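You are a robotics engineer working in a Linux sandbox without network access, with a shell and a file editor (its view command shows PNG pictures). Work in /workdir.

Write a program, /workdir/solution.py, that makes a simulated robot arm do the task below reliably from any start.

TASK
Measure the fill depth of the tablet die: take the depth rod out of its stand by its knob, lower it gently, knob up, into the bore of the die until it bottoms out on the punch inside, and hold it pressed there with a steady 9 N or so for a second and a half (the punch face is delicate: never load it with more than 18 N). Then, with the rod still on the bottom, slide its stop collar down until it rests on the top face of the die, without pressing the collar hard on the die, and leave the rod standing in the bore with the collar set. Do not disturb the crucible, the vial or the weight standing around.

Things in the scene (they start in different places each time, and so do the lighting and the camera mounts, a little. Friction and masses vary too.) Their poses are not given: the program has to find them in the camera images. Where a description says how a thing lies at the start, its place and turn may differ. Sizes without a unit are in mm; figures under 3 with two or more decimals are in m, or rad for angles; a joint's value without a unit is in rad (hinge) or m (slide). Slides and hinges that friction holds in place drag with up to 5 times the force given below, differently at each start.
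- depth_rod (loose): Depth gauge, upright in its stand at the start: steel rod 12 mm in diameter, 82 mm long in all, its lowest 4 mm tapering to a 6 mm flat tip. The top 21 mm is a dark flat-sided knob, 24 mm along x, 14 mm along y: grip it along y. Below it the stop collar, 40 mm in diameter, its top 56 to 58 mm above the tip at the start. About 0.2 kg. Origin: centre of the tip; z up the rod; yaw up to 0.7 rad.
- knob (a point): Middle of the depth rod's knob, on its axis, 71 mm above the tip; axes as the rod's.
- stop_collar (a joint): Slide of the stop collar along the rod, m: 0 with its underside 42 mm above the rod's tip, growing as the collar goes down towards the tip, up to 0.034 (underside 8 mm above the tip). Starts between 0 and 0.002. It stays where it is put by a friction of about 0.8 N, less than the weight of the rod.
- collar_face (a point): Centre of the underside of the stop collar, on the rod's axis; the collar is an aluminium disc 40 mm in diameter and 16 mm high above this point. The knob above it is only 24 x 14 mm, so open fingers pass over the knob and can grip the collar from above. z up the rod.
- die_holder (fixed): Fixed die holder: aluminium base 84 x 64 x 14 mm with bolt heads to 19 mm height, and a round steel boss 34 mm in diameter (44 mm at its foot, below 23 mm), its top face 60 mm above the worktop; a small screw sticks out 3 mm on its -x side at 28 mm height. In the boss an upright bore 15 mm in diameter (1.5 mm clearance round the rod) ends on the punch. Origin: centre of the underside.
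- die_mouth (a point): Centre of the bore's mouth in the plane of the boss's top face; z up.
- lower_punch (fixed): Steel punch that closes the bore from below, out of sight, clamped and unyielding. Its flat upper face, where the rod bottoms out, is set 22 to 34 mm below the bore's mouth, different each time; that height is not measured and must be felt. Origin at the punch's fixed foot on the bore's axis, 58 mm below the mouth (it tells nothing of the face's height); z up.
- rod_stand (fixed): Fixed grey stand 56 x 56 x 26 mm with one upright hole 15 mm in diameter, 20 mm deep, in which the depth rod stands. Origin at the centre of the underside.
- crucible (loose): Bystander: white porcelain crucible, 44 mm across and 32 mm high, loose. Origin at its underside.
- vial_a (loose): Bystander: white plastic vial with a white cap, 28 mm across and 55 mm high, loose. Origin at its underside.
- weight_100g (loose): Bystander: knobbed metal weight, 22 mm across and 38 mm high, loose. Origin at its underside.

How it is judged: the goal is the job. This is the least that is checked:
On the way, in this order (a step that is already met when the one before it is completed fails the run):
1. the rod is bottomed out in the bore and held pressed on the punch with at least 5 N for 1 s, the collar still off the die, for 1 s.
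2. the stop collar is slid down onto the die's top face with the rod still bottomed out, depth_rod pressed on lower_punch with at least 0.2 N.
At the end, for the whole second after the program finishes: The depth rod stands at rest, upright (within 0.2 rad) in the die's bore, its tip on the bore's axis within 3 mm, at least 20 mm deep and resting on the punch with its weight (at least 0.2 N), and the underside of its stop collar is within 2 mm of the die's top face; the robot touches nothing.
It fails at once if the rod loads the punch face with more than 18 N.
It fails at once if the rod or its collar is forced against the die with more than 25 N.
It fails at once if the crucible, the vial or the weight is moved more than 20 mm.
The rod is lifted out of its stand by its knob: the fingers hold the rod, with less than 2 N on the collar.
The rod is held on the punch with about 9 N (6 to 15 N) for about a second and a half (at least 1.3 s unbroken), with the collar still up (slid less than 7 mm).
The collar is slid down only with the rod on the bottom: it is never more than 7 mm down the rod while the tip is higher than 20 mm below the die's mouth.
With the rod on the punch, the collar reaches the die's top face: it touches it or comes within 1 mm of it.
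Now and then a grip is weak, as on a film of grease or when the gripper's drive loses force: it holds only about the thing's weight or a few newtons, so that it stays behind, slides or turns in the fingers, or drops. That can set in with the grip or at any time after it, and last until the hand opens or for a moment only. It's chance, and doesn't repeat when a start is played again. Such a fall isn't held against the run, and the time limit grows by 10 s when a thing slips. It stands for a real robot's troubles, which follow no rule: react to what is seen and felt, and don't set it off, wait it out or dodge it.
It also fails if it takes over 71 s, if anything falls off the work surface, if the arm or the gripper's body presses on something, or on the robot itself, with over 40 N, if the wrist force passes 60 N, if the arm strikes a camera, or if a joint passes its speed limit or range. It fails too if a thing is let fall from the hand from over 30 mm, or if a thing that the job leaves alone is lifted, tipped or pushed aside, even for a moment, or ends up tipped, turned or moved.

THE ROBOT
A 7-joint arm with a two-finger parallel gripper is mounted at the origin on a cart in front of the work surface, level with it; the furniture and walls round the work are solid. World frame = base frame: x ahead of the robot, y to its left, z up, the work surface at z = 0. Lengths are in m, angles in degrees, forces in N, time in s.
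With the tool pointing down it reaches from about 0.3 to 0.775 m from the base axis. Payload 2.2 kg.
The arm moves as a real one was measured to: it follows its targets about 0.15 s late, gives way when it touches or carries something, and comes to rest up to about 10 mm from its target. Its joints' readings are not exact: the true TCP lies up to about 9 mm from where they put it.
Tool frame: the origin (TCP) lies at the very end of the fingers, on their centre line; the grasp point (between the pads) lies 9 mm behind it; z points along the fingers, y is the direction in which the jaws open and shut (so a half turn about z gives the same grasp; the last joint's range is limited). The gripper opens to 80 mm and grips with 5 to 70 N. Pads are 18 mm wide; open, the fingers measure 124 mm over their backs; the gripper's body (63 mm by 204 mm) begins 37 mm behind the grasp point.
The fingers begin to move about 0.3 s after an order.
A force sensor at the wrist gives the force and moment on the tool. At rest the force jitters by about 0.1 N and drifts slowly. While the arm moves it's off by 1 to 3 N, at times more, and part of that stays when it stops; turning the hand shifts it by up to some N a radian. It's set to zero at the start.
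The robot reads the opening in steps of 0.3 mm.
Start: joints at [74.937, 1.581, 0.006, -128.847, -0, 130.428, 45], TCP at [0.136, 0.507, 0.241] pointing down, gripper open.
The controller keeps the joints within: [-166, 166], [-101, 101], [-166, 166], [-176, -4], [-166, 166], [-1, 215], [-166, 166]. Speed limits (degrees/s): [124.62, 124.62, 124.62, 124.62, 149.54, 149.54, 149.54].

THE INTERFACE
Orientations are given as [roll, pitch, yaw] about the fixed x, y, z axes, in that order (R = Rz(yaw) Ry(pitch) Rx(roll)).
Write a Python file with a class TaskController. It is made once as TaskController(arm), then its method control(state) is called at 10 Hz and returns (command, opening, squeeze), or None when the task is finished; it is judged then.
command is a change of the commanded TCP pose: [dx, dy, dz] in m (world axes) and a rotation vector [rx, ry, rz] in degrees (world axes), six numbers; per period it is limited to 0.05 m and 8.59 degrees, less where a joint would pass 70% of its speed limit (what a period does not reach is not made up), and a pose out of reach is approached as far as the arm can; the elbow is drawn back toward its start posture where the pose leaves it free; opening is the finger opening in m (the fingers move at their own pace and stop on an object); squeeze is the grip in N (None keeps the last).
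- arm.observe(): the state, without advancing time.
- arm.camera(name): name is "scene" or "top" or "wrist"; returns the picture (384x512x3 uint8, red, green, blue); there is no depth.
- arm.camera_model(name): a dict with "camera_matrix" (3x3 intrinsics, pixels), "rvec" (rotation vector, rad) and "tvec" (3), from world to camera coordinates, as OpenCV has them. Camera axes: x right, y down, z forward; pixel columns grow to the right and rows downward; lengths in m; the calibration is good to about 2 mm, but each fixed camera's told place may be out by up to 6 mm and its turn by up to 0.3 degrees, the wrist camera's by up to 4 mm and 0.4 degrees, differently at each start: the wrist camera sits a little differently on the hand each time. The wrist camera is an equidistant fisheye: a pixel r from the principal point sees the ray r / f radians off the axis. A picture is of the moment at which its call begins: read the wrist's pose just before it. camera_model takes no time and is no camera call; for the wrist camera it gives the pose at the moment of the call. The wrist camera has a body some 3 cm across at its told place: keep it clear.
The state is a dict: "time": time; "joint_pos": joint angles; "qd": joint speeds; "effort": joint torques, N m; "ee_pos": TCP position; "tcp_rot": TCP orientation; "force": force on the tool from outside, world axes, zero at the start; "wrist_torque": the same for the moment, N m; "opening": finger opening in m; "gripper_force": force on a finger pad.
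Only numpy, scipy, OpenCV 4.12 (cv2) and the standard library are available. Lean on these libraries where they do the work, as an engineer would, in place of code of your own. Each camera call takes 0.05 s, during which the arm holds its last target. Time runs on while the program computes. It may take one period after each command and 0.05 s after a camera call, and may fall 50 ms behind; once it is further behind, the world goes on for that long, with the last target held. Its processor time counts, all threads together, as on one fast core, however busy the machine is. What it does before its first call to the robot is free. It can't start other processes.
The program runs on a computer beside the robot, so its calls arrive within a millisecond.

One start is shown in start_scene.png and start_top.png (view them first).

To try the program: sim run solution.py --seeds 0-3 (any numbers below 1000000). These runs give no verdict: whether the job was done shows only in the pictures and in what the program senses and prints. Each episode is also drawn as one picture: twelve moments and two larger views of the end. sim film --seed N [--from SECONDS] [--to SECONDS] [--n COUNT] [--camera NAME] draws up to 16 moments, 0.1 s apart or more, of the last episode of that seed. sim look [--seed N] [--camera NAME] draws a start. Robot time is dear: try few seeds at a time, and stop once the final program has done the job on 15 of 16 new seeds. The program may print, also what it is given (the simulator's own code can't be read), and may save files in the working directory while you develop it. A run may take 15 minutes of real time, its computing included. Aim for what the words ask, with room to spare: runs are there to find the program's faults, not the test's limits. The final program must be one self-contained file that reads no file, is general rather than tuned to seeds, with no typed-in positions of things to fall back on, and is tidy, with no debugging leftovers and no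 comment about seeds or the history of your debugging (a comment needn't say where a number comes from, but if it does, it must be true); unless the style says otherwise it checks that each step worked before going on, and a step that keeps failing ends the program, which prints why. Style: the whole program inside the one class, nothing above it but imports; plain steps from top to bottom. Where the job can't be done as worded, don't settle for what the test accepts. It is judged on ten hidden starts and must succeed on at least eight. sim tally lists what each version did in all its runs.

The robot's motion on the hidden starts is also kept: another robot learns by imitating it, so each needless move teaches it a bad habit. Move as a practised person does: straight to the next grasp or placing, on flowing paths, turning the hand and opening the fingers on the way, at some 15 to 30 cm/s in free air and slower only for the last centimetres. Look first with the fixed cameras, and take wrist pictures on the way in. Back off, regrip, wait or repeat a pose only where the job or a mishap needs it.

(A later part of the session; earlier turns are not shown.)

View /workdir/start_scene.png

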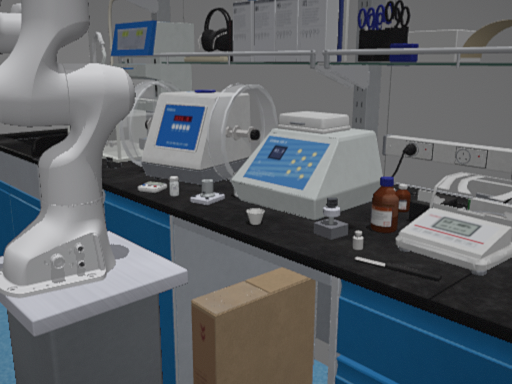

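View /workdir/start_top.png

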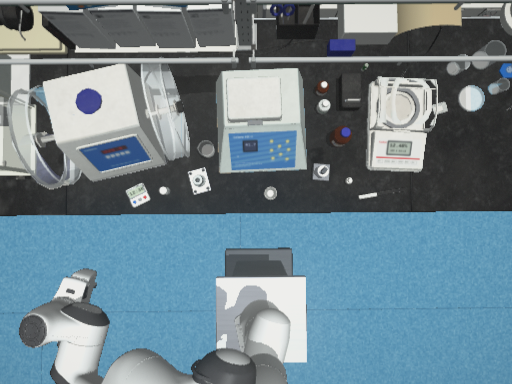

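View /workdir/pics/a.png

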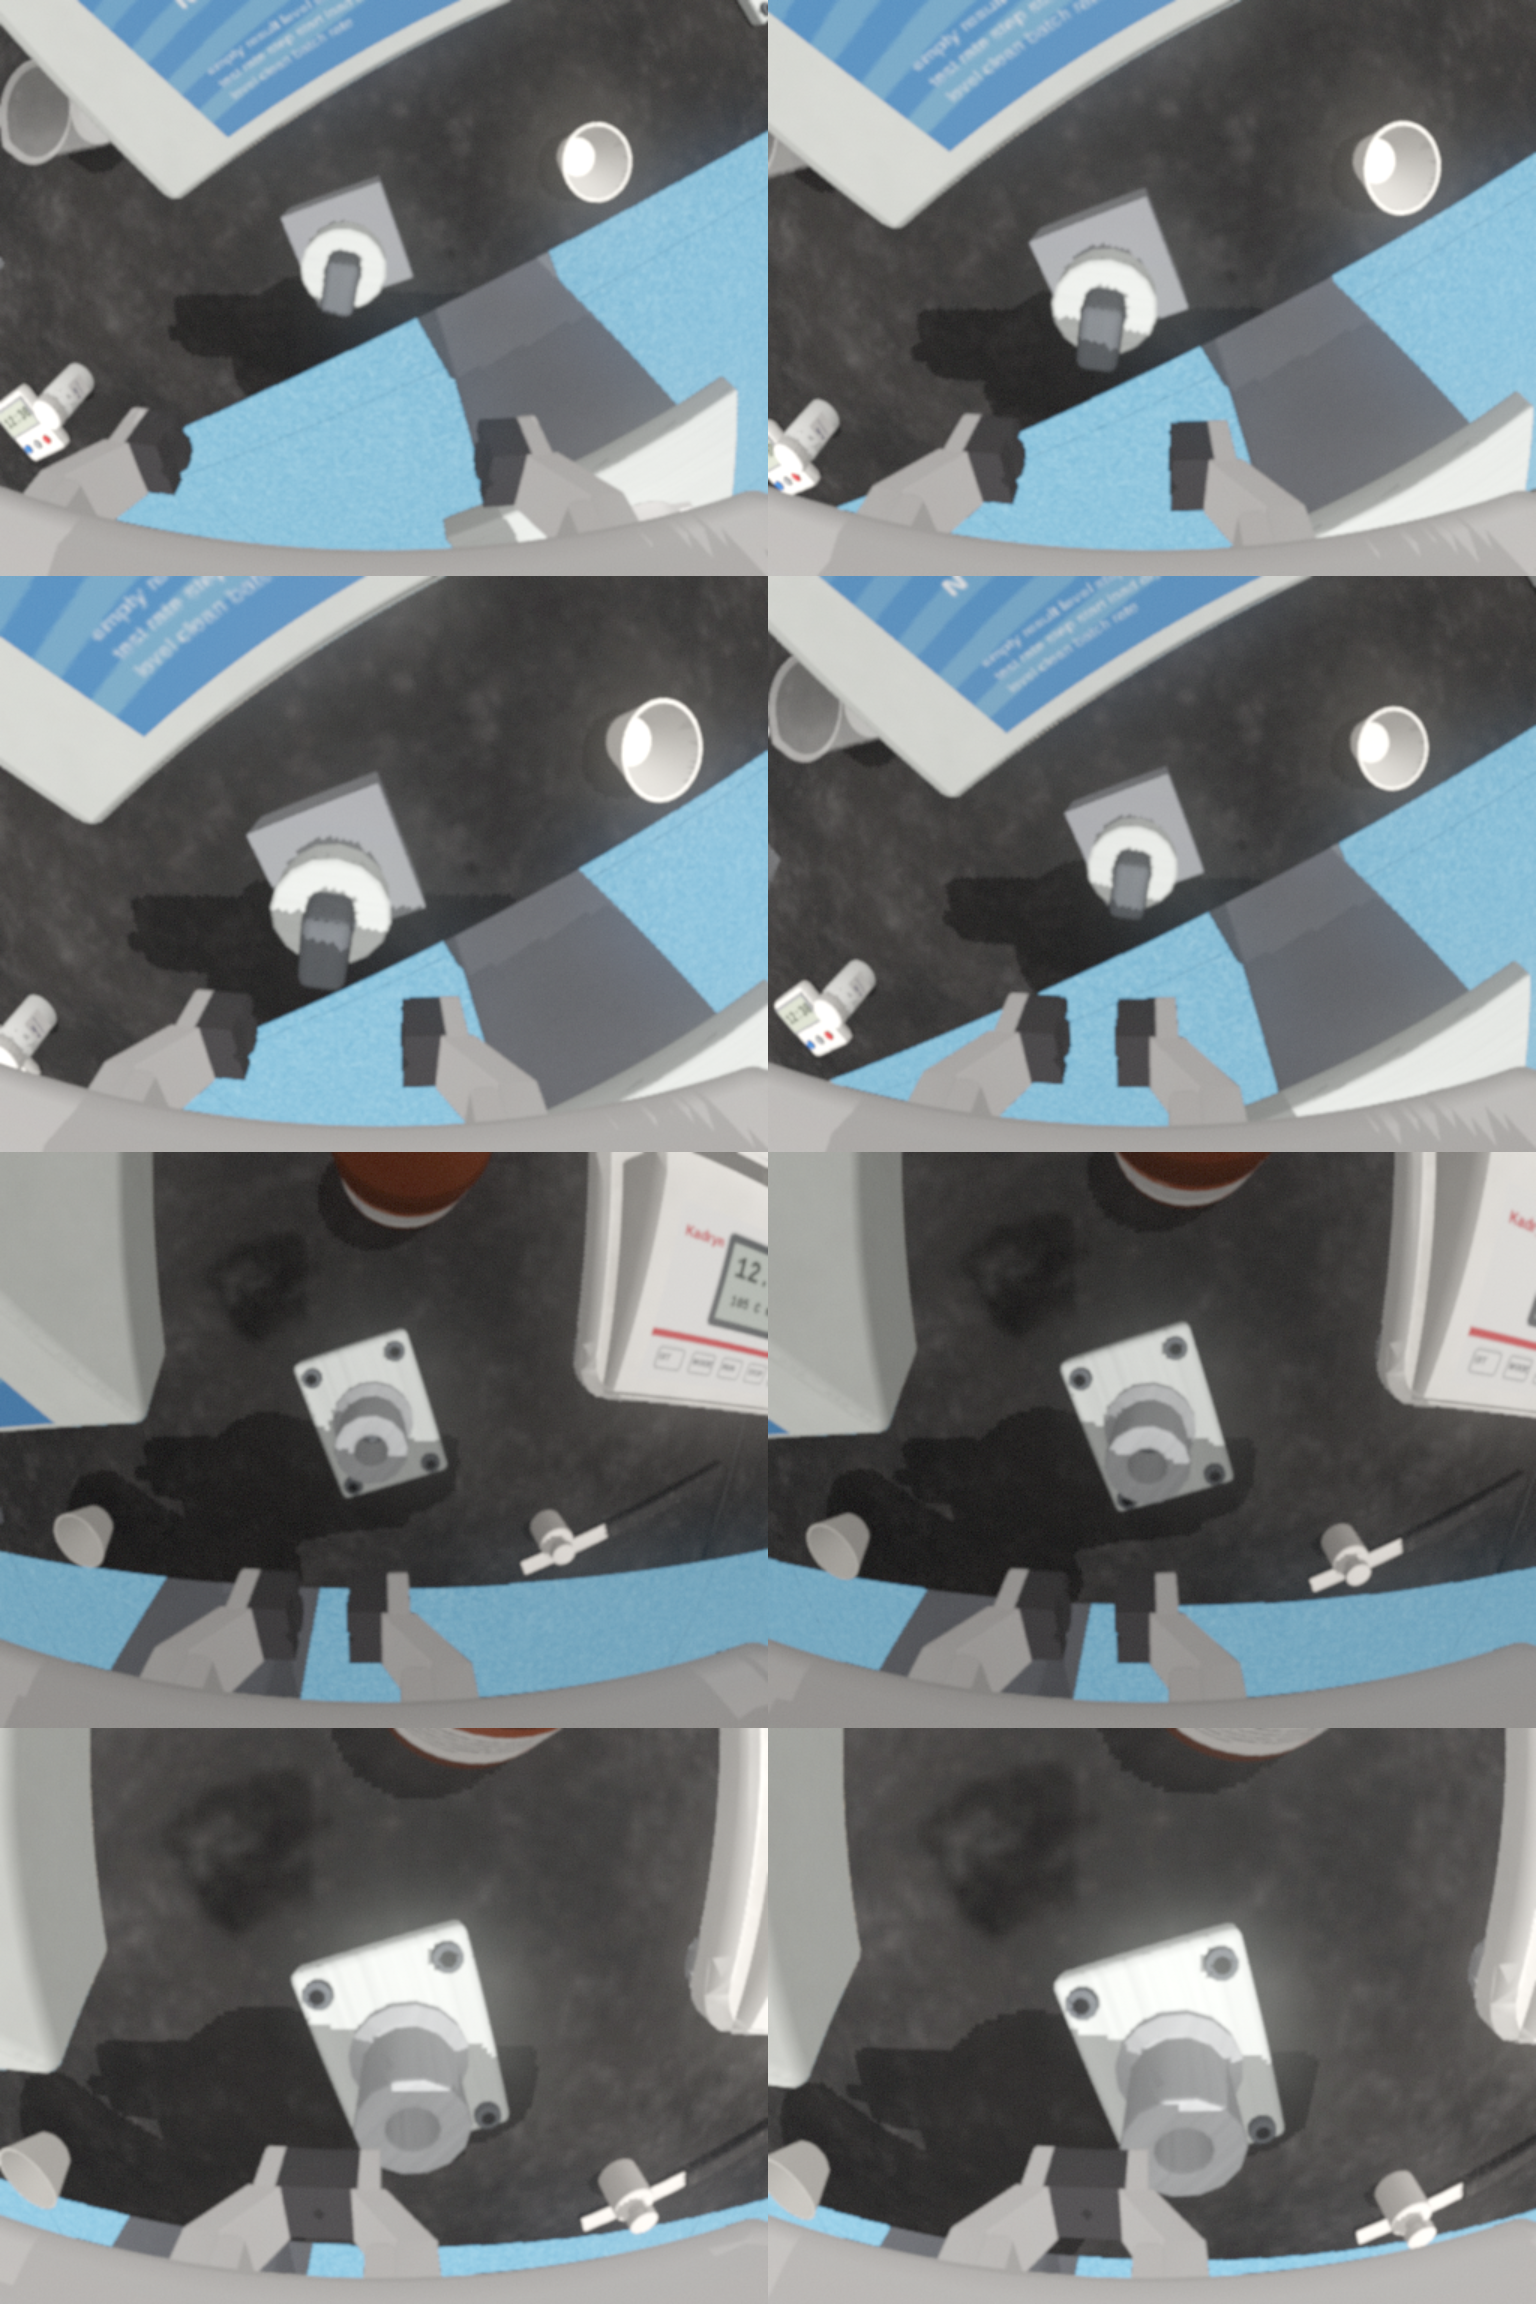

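```bash
cd /workdir; cat > v5.py <<'E'
import pickle,numpy as np,cv2
log,im=pickle.load(open('d/ex1.pkl','rb'))
def z(i,x,y,w=160,h=160,f=5): return cv2.resize(i[y:y+h,x:x+w],None,fx=f,fy=f,interpolation=cv2.INTER_CUBIC)
cv2.imwrite('pics/a.png',np.vstack([np.hstack([z(im[2][2],145,120),z(im[6][2],185,130)]),z(im[1][2],40,260,320,110),z(im[6][2],60,260,320,110)])[...,::-1])
r=[z(pickle.load(open(f'd/s{i}.pkl','rb'))['wrist'][0],0,255,450,110,2) for i in range(12)]
cv2.imwrite('pics/b.png',np.vstack([np.hstack(r[i:i+2]) for i in range(0,12,2)])[...,::-1])
E
python3 v5.py
```

View /workdir/pics/a.png

View /workdir/pics/b.png

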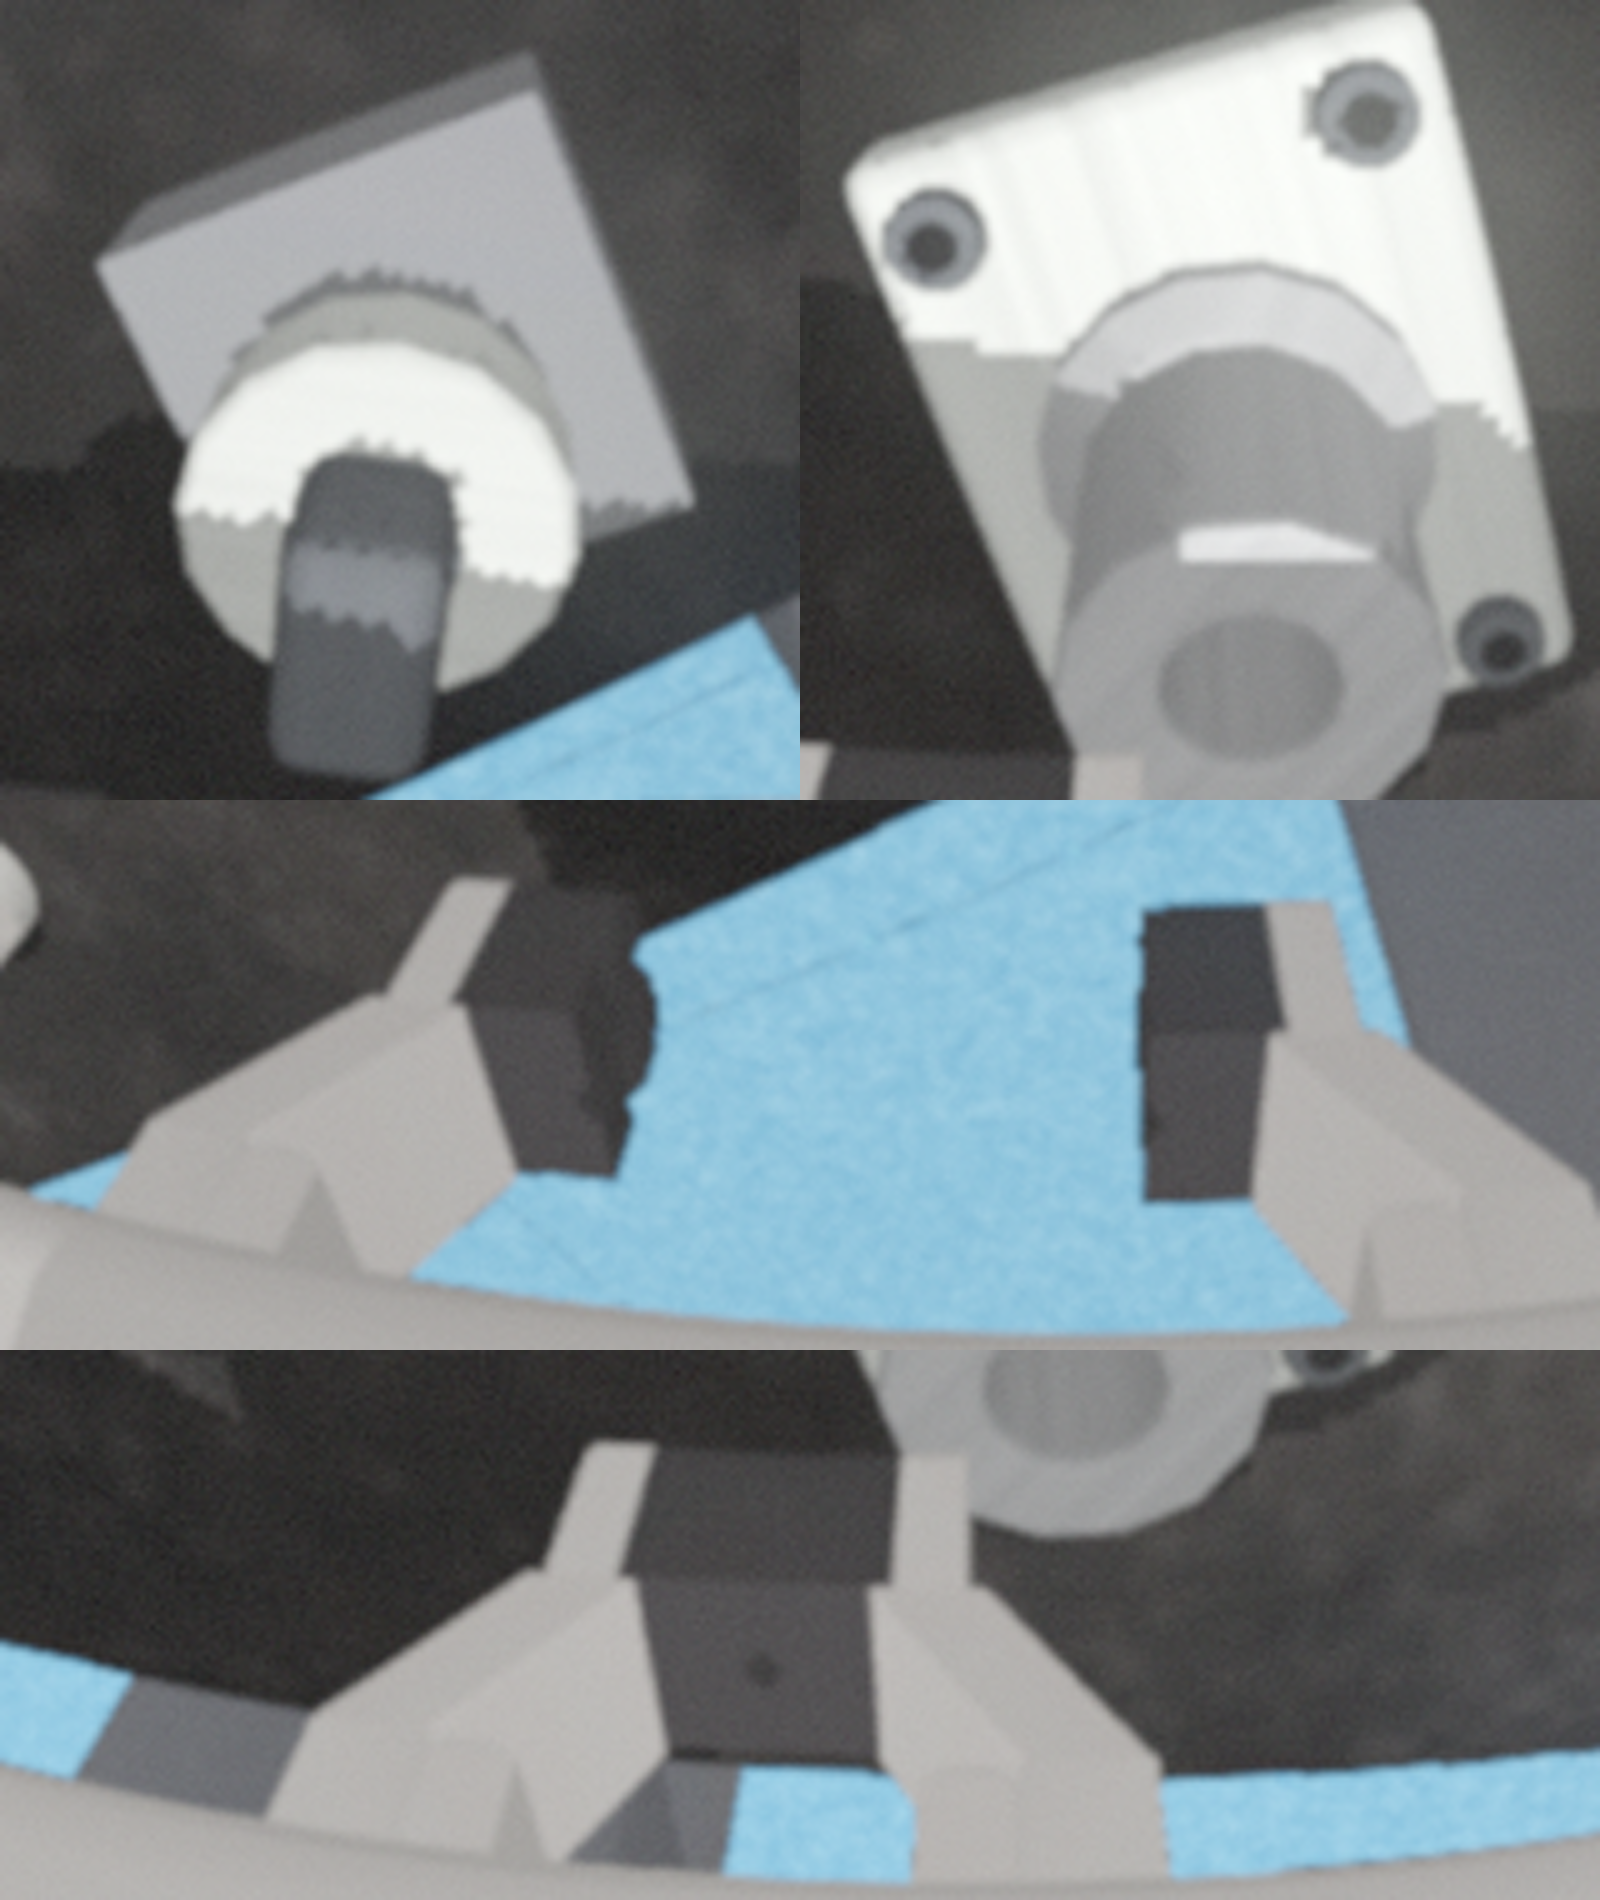

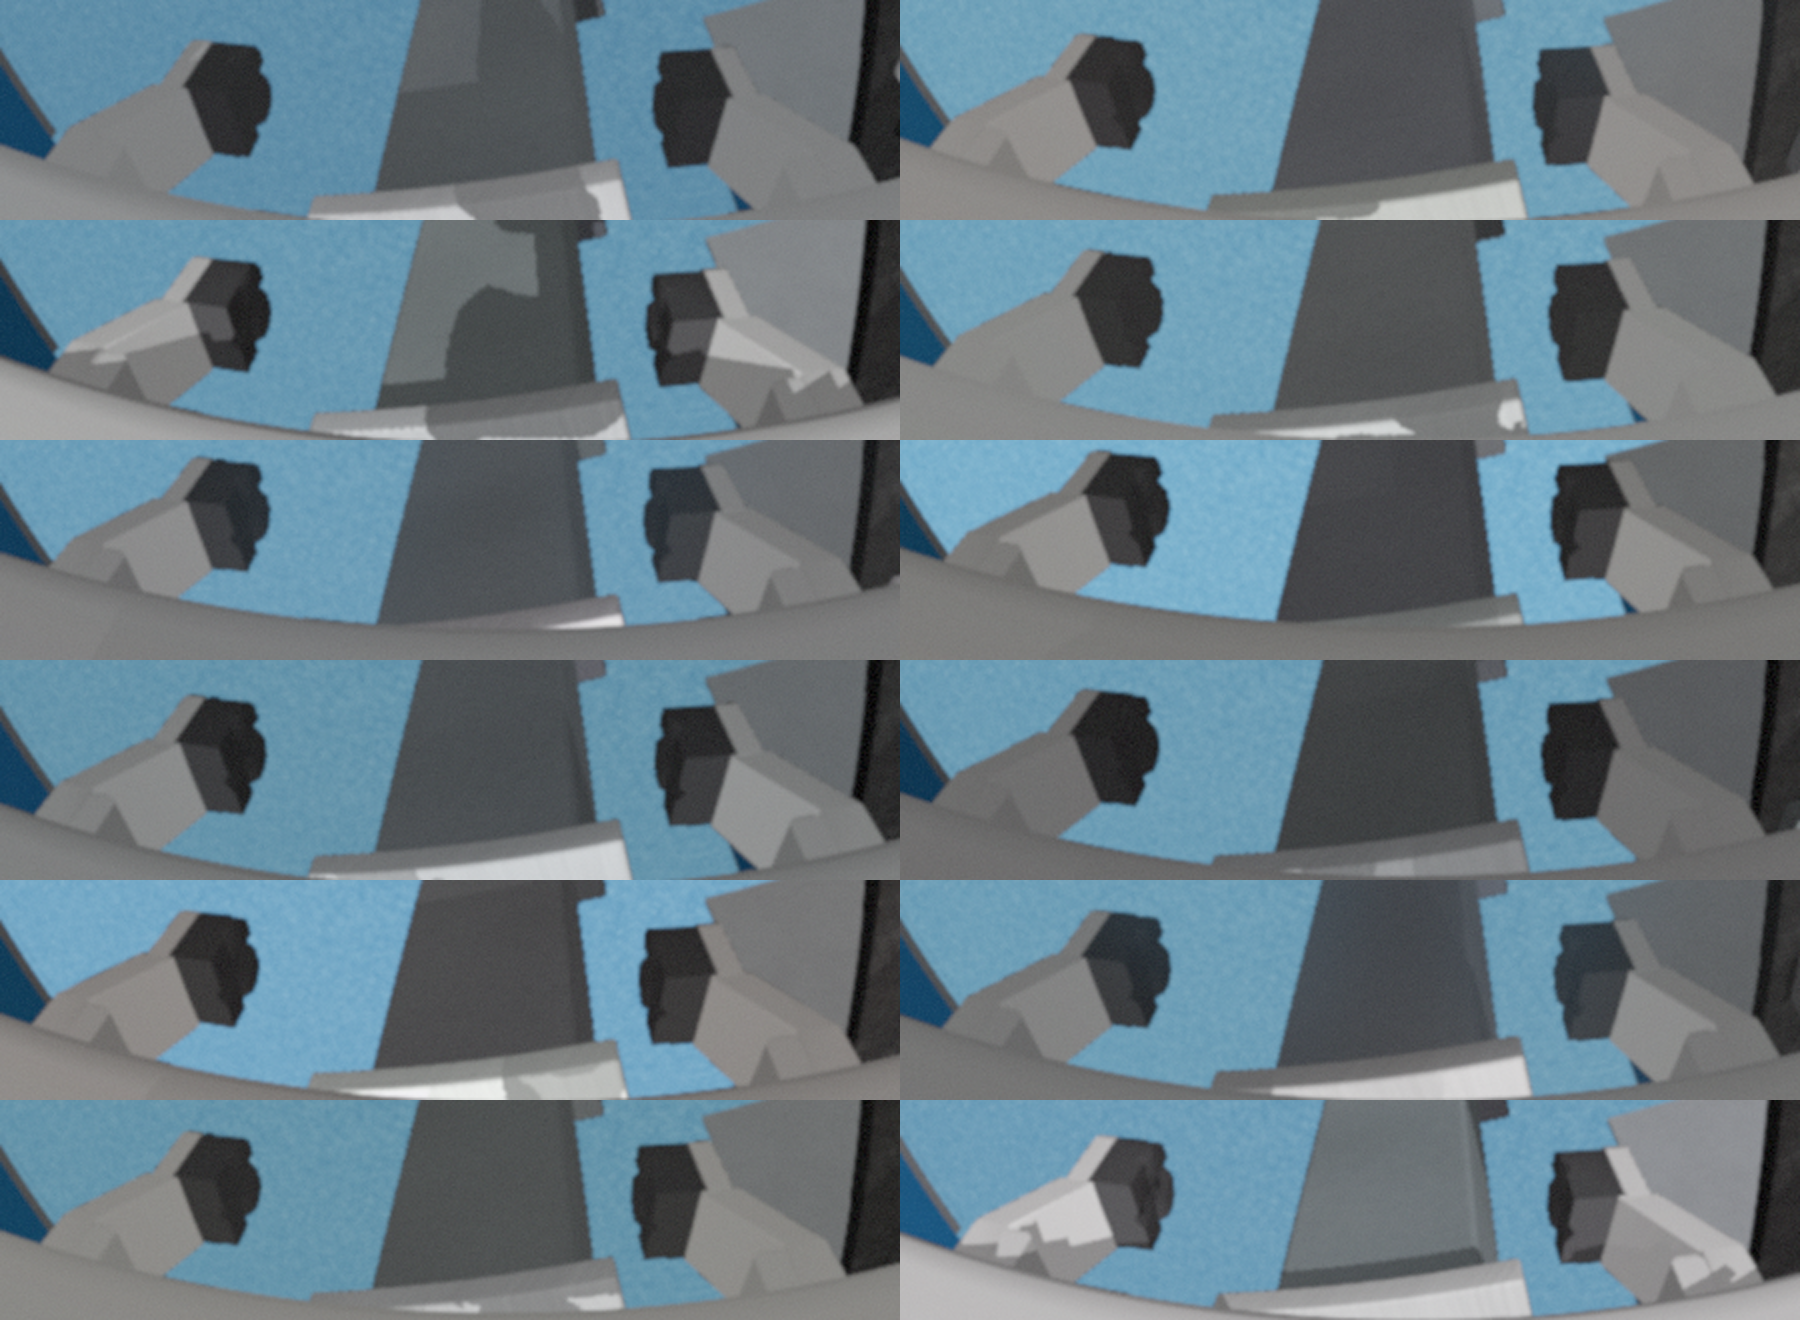

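```bash
cd /workdir; cat > vis.py <<'E'
import cv2
import numpy as np
from scipy.ndimage import map_coordinates
from scipy.optimize import least_squares
from scipy.spatial.transform import Rotation
class V:
    @staticmethod
    def outline(length, width, corner, count):
        """Points and outward normals round a rounded rectangle (or circle) in the plane z = 0."""
        a, b = length / 2 - corner, width / 2 - corner
        angle = np.radians(np.concatenate([np.linspace(90 * k, 90 * k + 90, 10) for k in range(4)] + [[360]]))
        centre = np.repeat([[a, b], [-a, b], [-a, -b], [a, -b], [a, b]], [10, 10, 10, 10, 1], axis=0)
        rim = centre + corner * np.c_[np.cos(angle), np.sin(angle)]
        along = np.r_[0, np.cumsum(np.linalg.norm(np.diff(rim, axis=0), axis=1) + 1e-9)]
        at = (np.arange(count) + 0.5) * along[-1] / count
        x, y, angle = (np.interp(at, along, v) for v in (rim[:, 0], rim[:, 1], angle))
        return np.c_[x, y, 0 * x], np.c_[np.cos(angle), np.sin(angle), 0 * x]

    @staticmethod
    def project(view, points):
        rvec, tvec, matrix = view["rvec"], view["tvec"], view["camera_matrix"]
        points = np.ascontiguousarray(points, float).reshape(1, -1, 3)
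        lens = cv2.fisheye.projectPoints if view.get("fisheye") else cv2.projectPoints
        return lens(points, rvec, tvec, matrix, np.zeros(4))[0].reshape(-1, 2)

    @staticmethod
    def backproject(view, pixel, height):
        rot = cv2.Rodrigues(view["rvec"])[0]
        eye = -rot.T @ view["tvec"]
        ray = rot.T @ np.linalg.solve(view["camera_matrix"], [*pixel, 1.0])
        return eye + ray * (height - eye[2]) / ray[2]

    def prism(self, length, width, corner, low, high, shade, shift=(0, 0), turn=0):
        rim = Rotation.from_euler('z',turn).apply(self.outline(length, width, corner, 24)[0]) + [*shift, 0]
        return np.stack([rim + [0, 0, low], rim + [0, 0, high]]), shade

    def sketch(self, view, solids, place, yaw, half):
        """Grey template of upright solids at a place, as a fixed camera would see them."""
        fine = 4
        points = Rotation.from_euler("z", yaw).apply(np.concatenate([s[0].reshape(-1, 3) for s in solids])) + place
        pixels = self.project(view, np.r_[points, [place]])
        pixels = np.int32(np.round(16 * ((pixels[:-1] - pixels[-1] + half + 0.5) * fine - 0.5)))
        canvas = np.full(((2 * half + 1) * fine,) * 2, 40, np.uint8)
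        for (_, shade), corners in zip(solids, pixels.reshape(len(solids), -1, 2)):
            cv2.fillConvexPoly(canvas, cv2.convexHull(corners), int(0.65 * shade), shift=4)
            cv2.fillConvexPoly(canvas, corners[len(corners) // 2:], shade, shift=4)
        small = cv2.resize(canvas, None, fx=1 / fine, fy=1 / fine, interpolation=cv2.INTER_AREA)
        return cv2.GaussianBlur(small.astype(np.float32), (0, 0), 0.6)

    def search_top(self, grey, view, variants, half, avoid=None):
        middle = self.backproject(view, view["camera_matrix"][:2, 2], 0)
        blurred = np.mean([self.sketch(view, solids, middle, yaw, half) for solids, yaw in variants], axis=0)
        score = cv2.matchTemplate(cv2.copyMakeBorder(grey, *[half] * 4, cv2.BORDER_REPLICATE), blurred, cv2.TM_CCOEFF_NORMED)
        peaks = np.argwhere(score == cv2.dilate(score, np.ones((9, 9))))
        peaks = peaks[np.argsort(-score[tuple(peaks.T)])][:, ::-1]
        found=[]
        for pixel in peaks:
            place = self.backproject(view, pixel, 0)
            if not 0.3 < np.hypot(*place[:2]) < 0.775 or place[0]<0.2 or avoid is not None and np.linalg.norm(place-avoid)<0.05: continue
            window = cv2.getRectSubPix(grey, (2 * half + 11,) * 2, tuple(map(float, pixel)))
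            best=(-1,)
            for k,(solids, yaw) in enumerate(variants):
                _, match, _, at = cv2.minMaxLoc(cv2.matchTemplate(window, self.sketch(view, solids, place, yaw, half), cv2.TM_CCOEFF_NORMED))
                if match>best[0]: best=(match,self.backproject(view,pixel+at-5,0),k,score[pixel[1],pixel[0]],len(found))
            found.append(best)
            if len(found)==6: break
        return sorted(found,key=lambda f:-f[0])
E
cat > t1.py <<'E'
from vis import *
import pickle,time
np.set_printoptions(precision=4,suppress=True)
v=V()
die=[v.prism(.084,.064,.003,0,.014,220)]+[v.prism(.01,.01,.005,.014,.019,70,(a*.034,b*.024)) for a in(-1,1) for b in (-1,1)]+[v.prism(.044,.044,.022,.014,.023,160),v.prism(.034,.034,.017,.023,.06,190),v.prism(.015,.015,.0075,.06,.06,80)]
dv=[(die,y) for y in np.radians(np.arange(-90,90,10))]
sv=[([v.prism(.056,.056,.001,0,.026,130,turn=np.radians(t-y)),v.prism(.04,.04,.02,.047,.063,230),v.prism(.024,.014,.003,.067,.088,80)],np.radians(y)) for t in (-30,0,30) for y in range(-40,41,10)]
for i in range(12):
    o=pickle.load(open(f'd/s{i}.pkl','rb'));g=cv2.cvtColor(o['top'][0],cv2.COLOR_RGB2GRAY).astype(np.float32)
    t=time.time()
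    a=v.search_top(g,o['top'][1],dv,16);b=v.search_top(g,o['top'][1],sv,12,a[0][1])
    print(i,'die %.2f %.2f'%(a[0][0],a[1][0]),a[0][1],a[0][2]*10-90,a[0][4],'| rod %.2f %.2f'%(b[0][0],b[1][0]),b[0][1],b[0][2]%9*10-40,b[0][4],'%.2f'%(time.time()-t))
E
python3 t1.py
```

```text
0 die 0.96 0.79 [0.4528 0.2161 0.    ] -20 1 | rod 0.93 0.73 [ 0.4712 -0.0245  0.    ] 40 0 0.14
1 die 0.95 0.79 [ 0.5024 -0.2556  0.    ] 20 1 | rod 0.95 0.69 [0.4419 0.0955 0.    ] -40 0 0.13
2 die 0.91 0.79 [0.4748 0.1895 0.    ] -20 1 | rod 0.94 0.74 [ 0.4435 -0.1377  0.    ] 40 0 0.16
3 die 0.95 0.81 [ 0.5258 -0.237   0.    ] 0 1 | rod 0.92 0.72 [0.477  0.1734 0.    ] -20 0 0.16
4 die 0.96 0.79 [0.439  0.0606 0.    ] -20 0 | rod 0.95 0.71 [ 0.4464 -0.2498  0.    ] 40 0 0.16
5 die 0.91 0.80 [ 0.5137 -0.2154  0.    ] -10 1 | rod 0.94 0.73 [0.4708 0.175  0.    ] -10 0 0.17
6 die 0.93 0.80 [0.4954 0.1981 0.    ] -10 1 | rod 0.89 0.70 [ 0.5318 -0.2701  0.    ] -40 0 0.16
7 die 0.96 0.77 [ 0.4495 -0.0407  0.    ] -10 1 | rod 0.95 0.71 [0.4336 0.0686 0.    ] 30 0 0.16
8 die 0.96 0.81 [0.4465 0.2551 0.    ] 10 1 | rod 0.91 0.72 [ 0.4641 -0.1315  0.    ] -10 0 0.15
9 die 0.95 0.80 [ 0.4431 -0.2255  0.    ] 10 1 | rod 0.93 0.72 [0.4394 0.1619 0.    ] -20 0 0.16
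10 die 0.94 0.74 [0.48   0.2071 0.    ] -10 0 | rod 0.86 0.72 [ 0.4253 -0.3078  0.    ] -40 0 0.12
11 die 0.95 0.73 [0.475  0.2014 0.    ] -20 0 | rod 0.94 0.67 [ 0.4214 -0.0742  0.    ] 20 0 0.12
```

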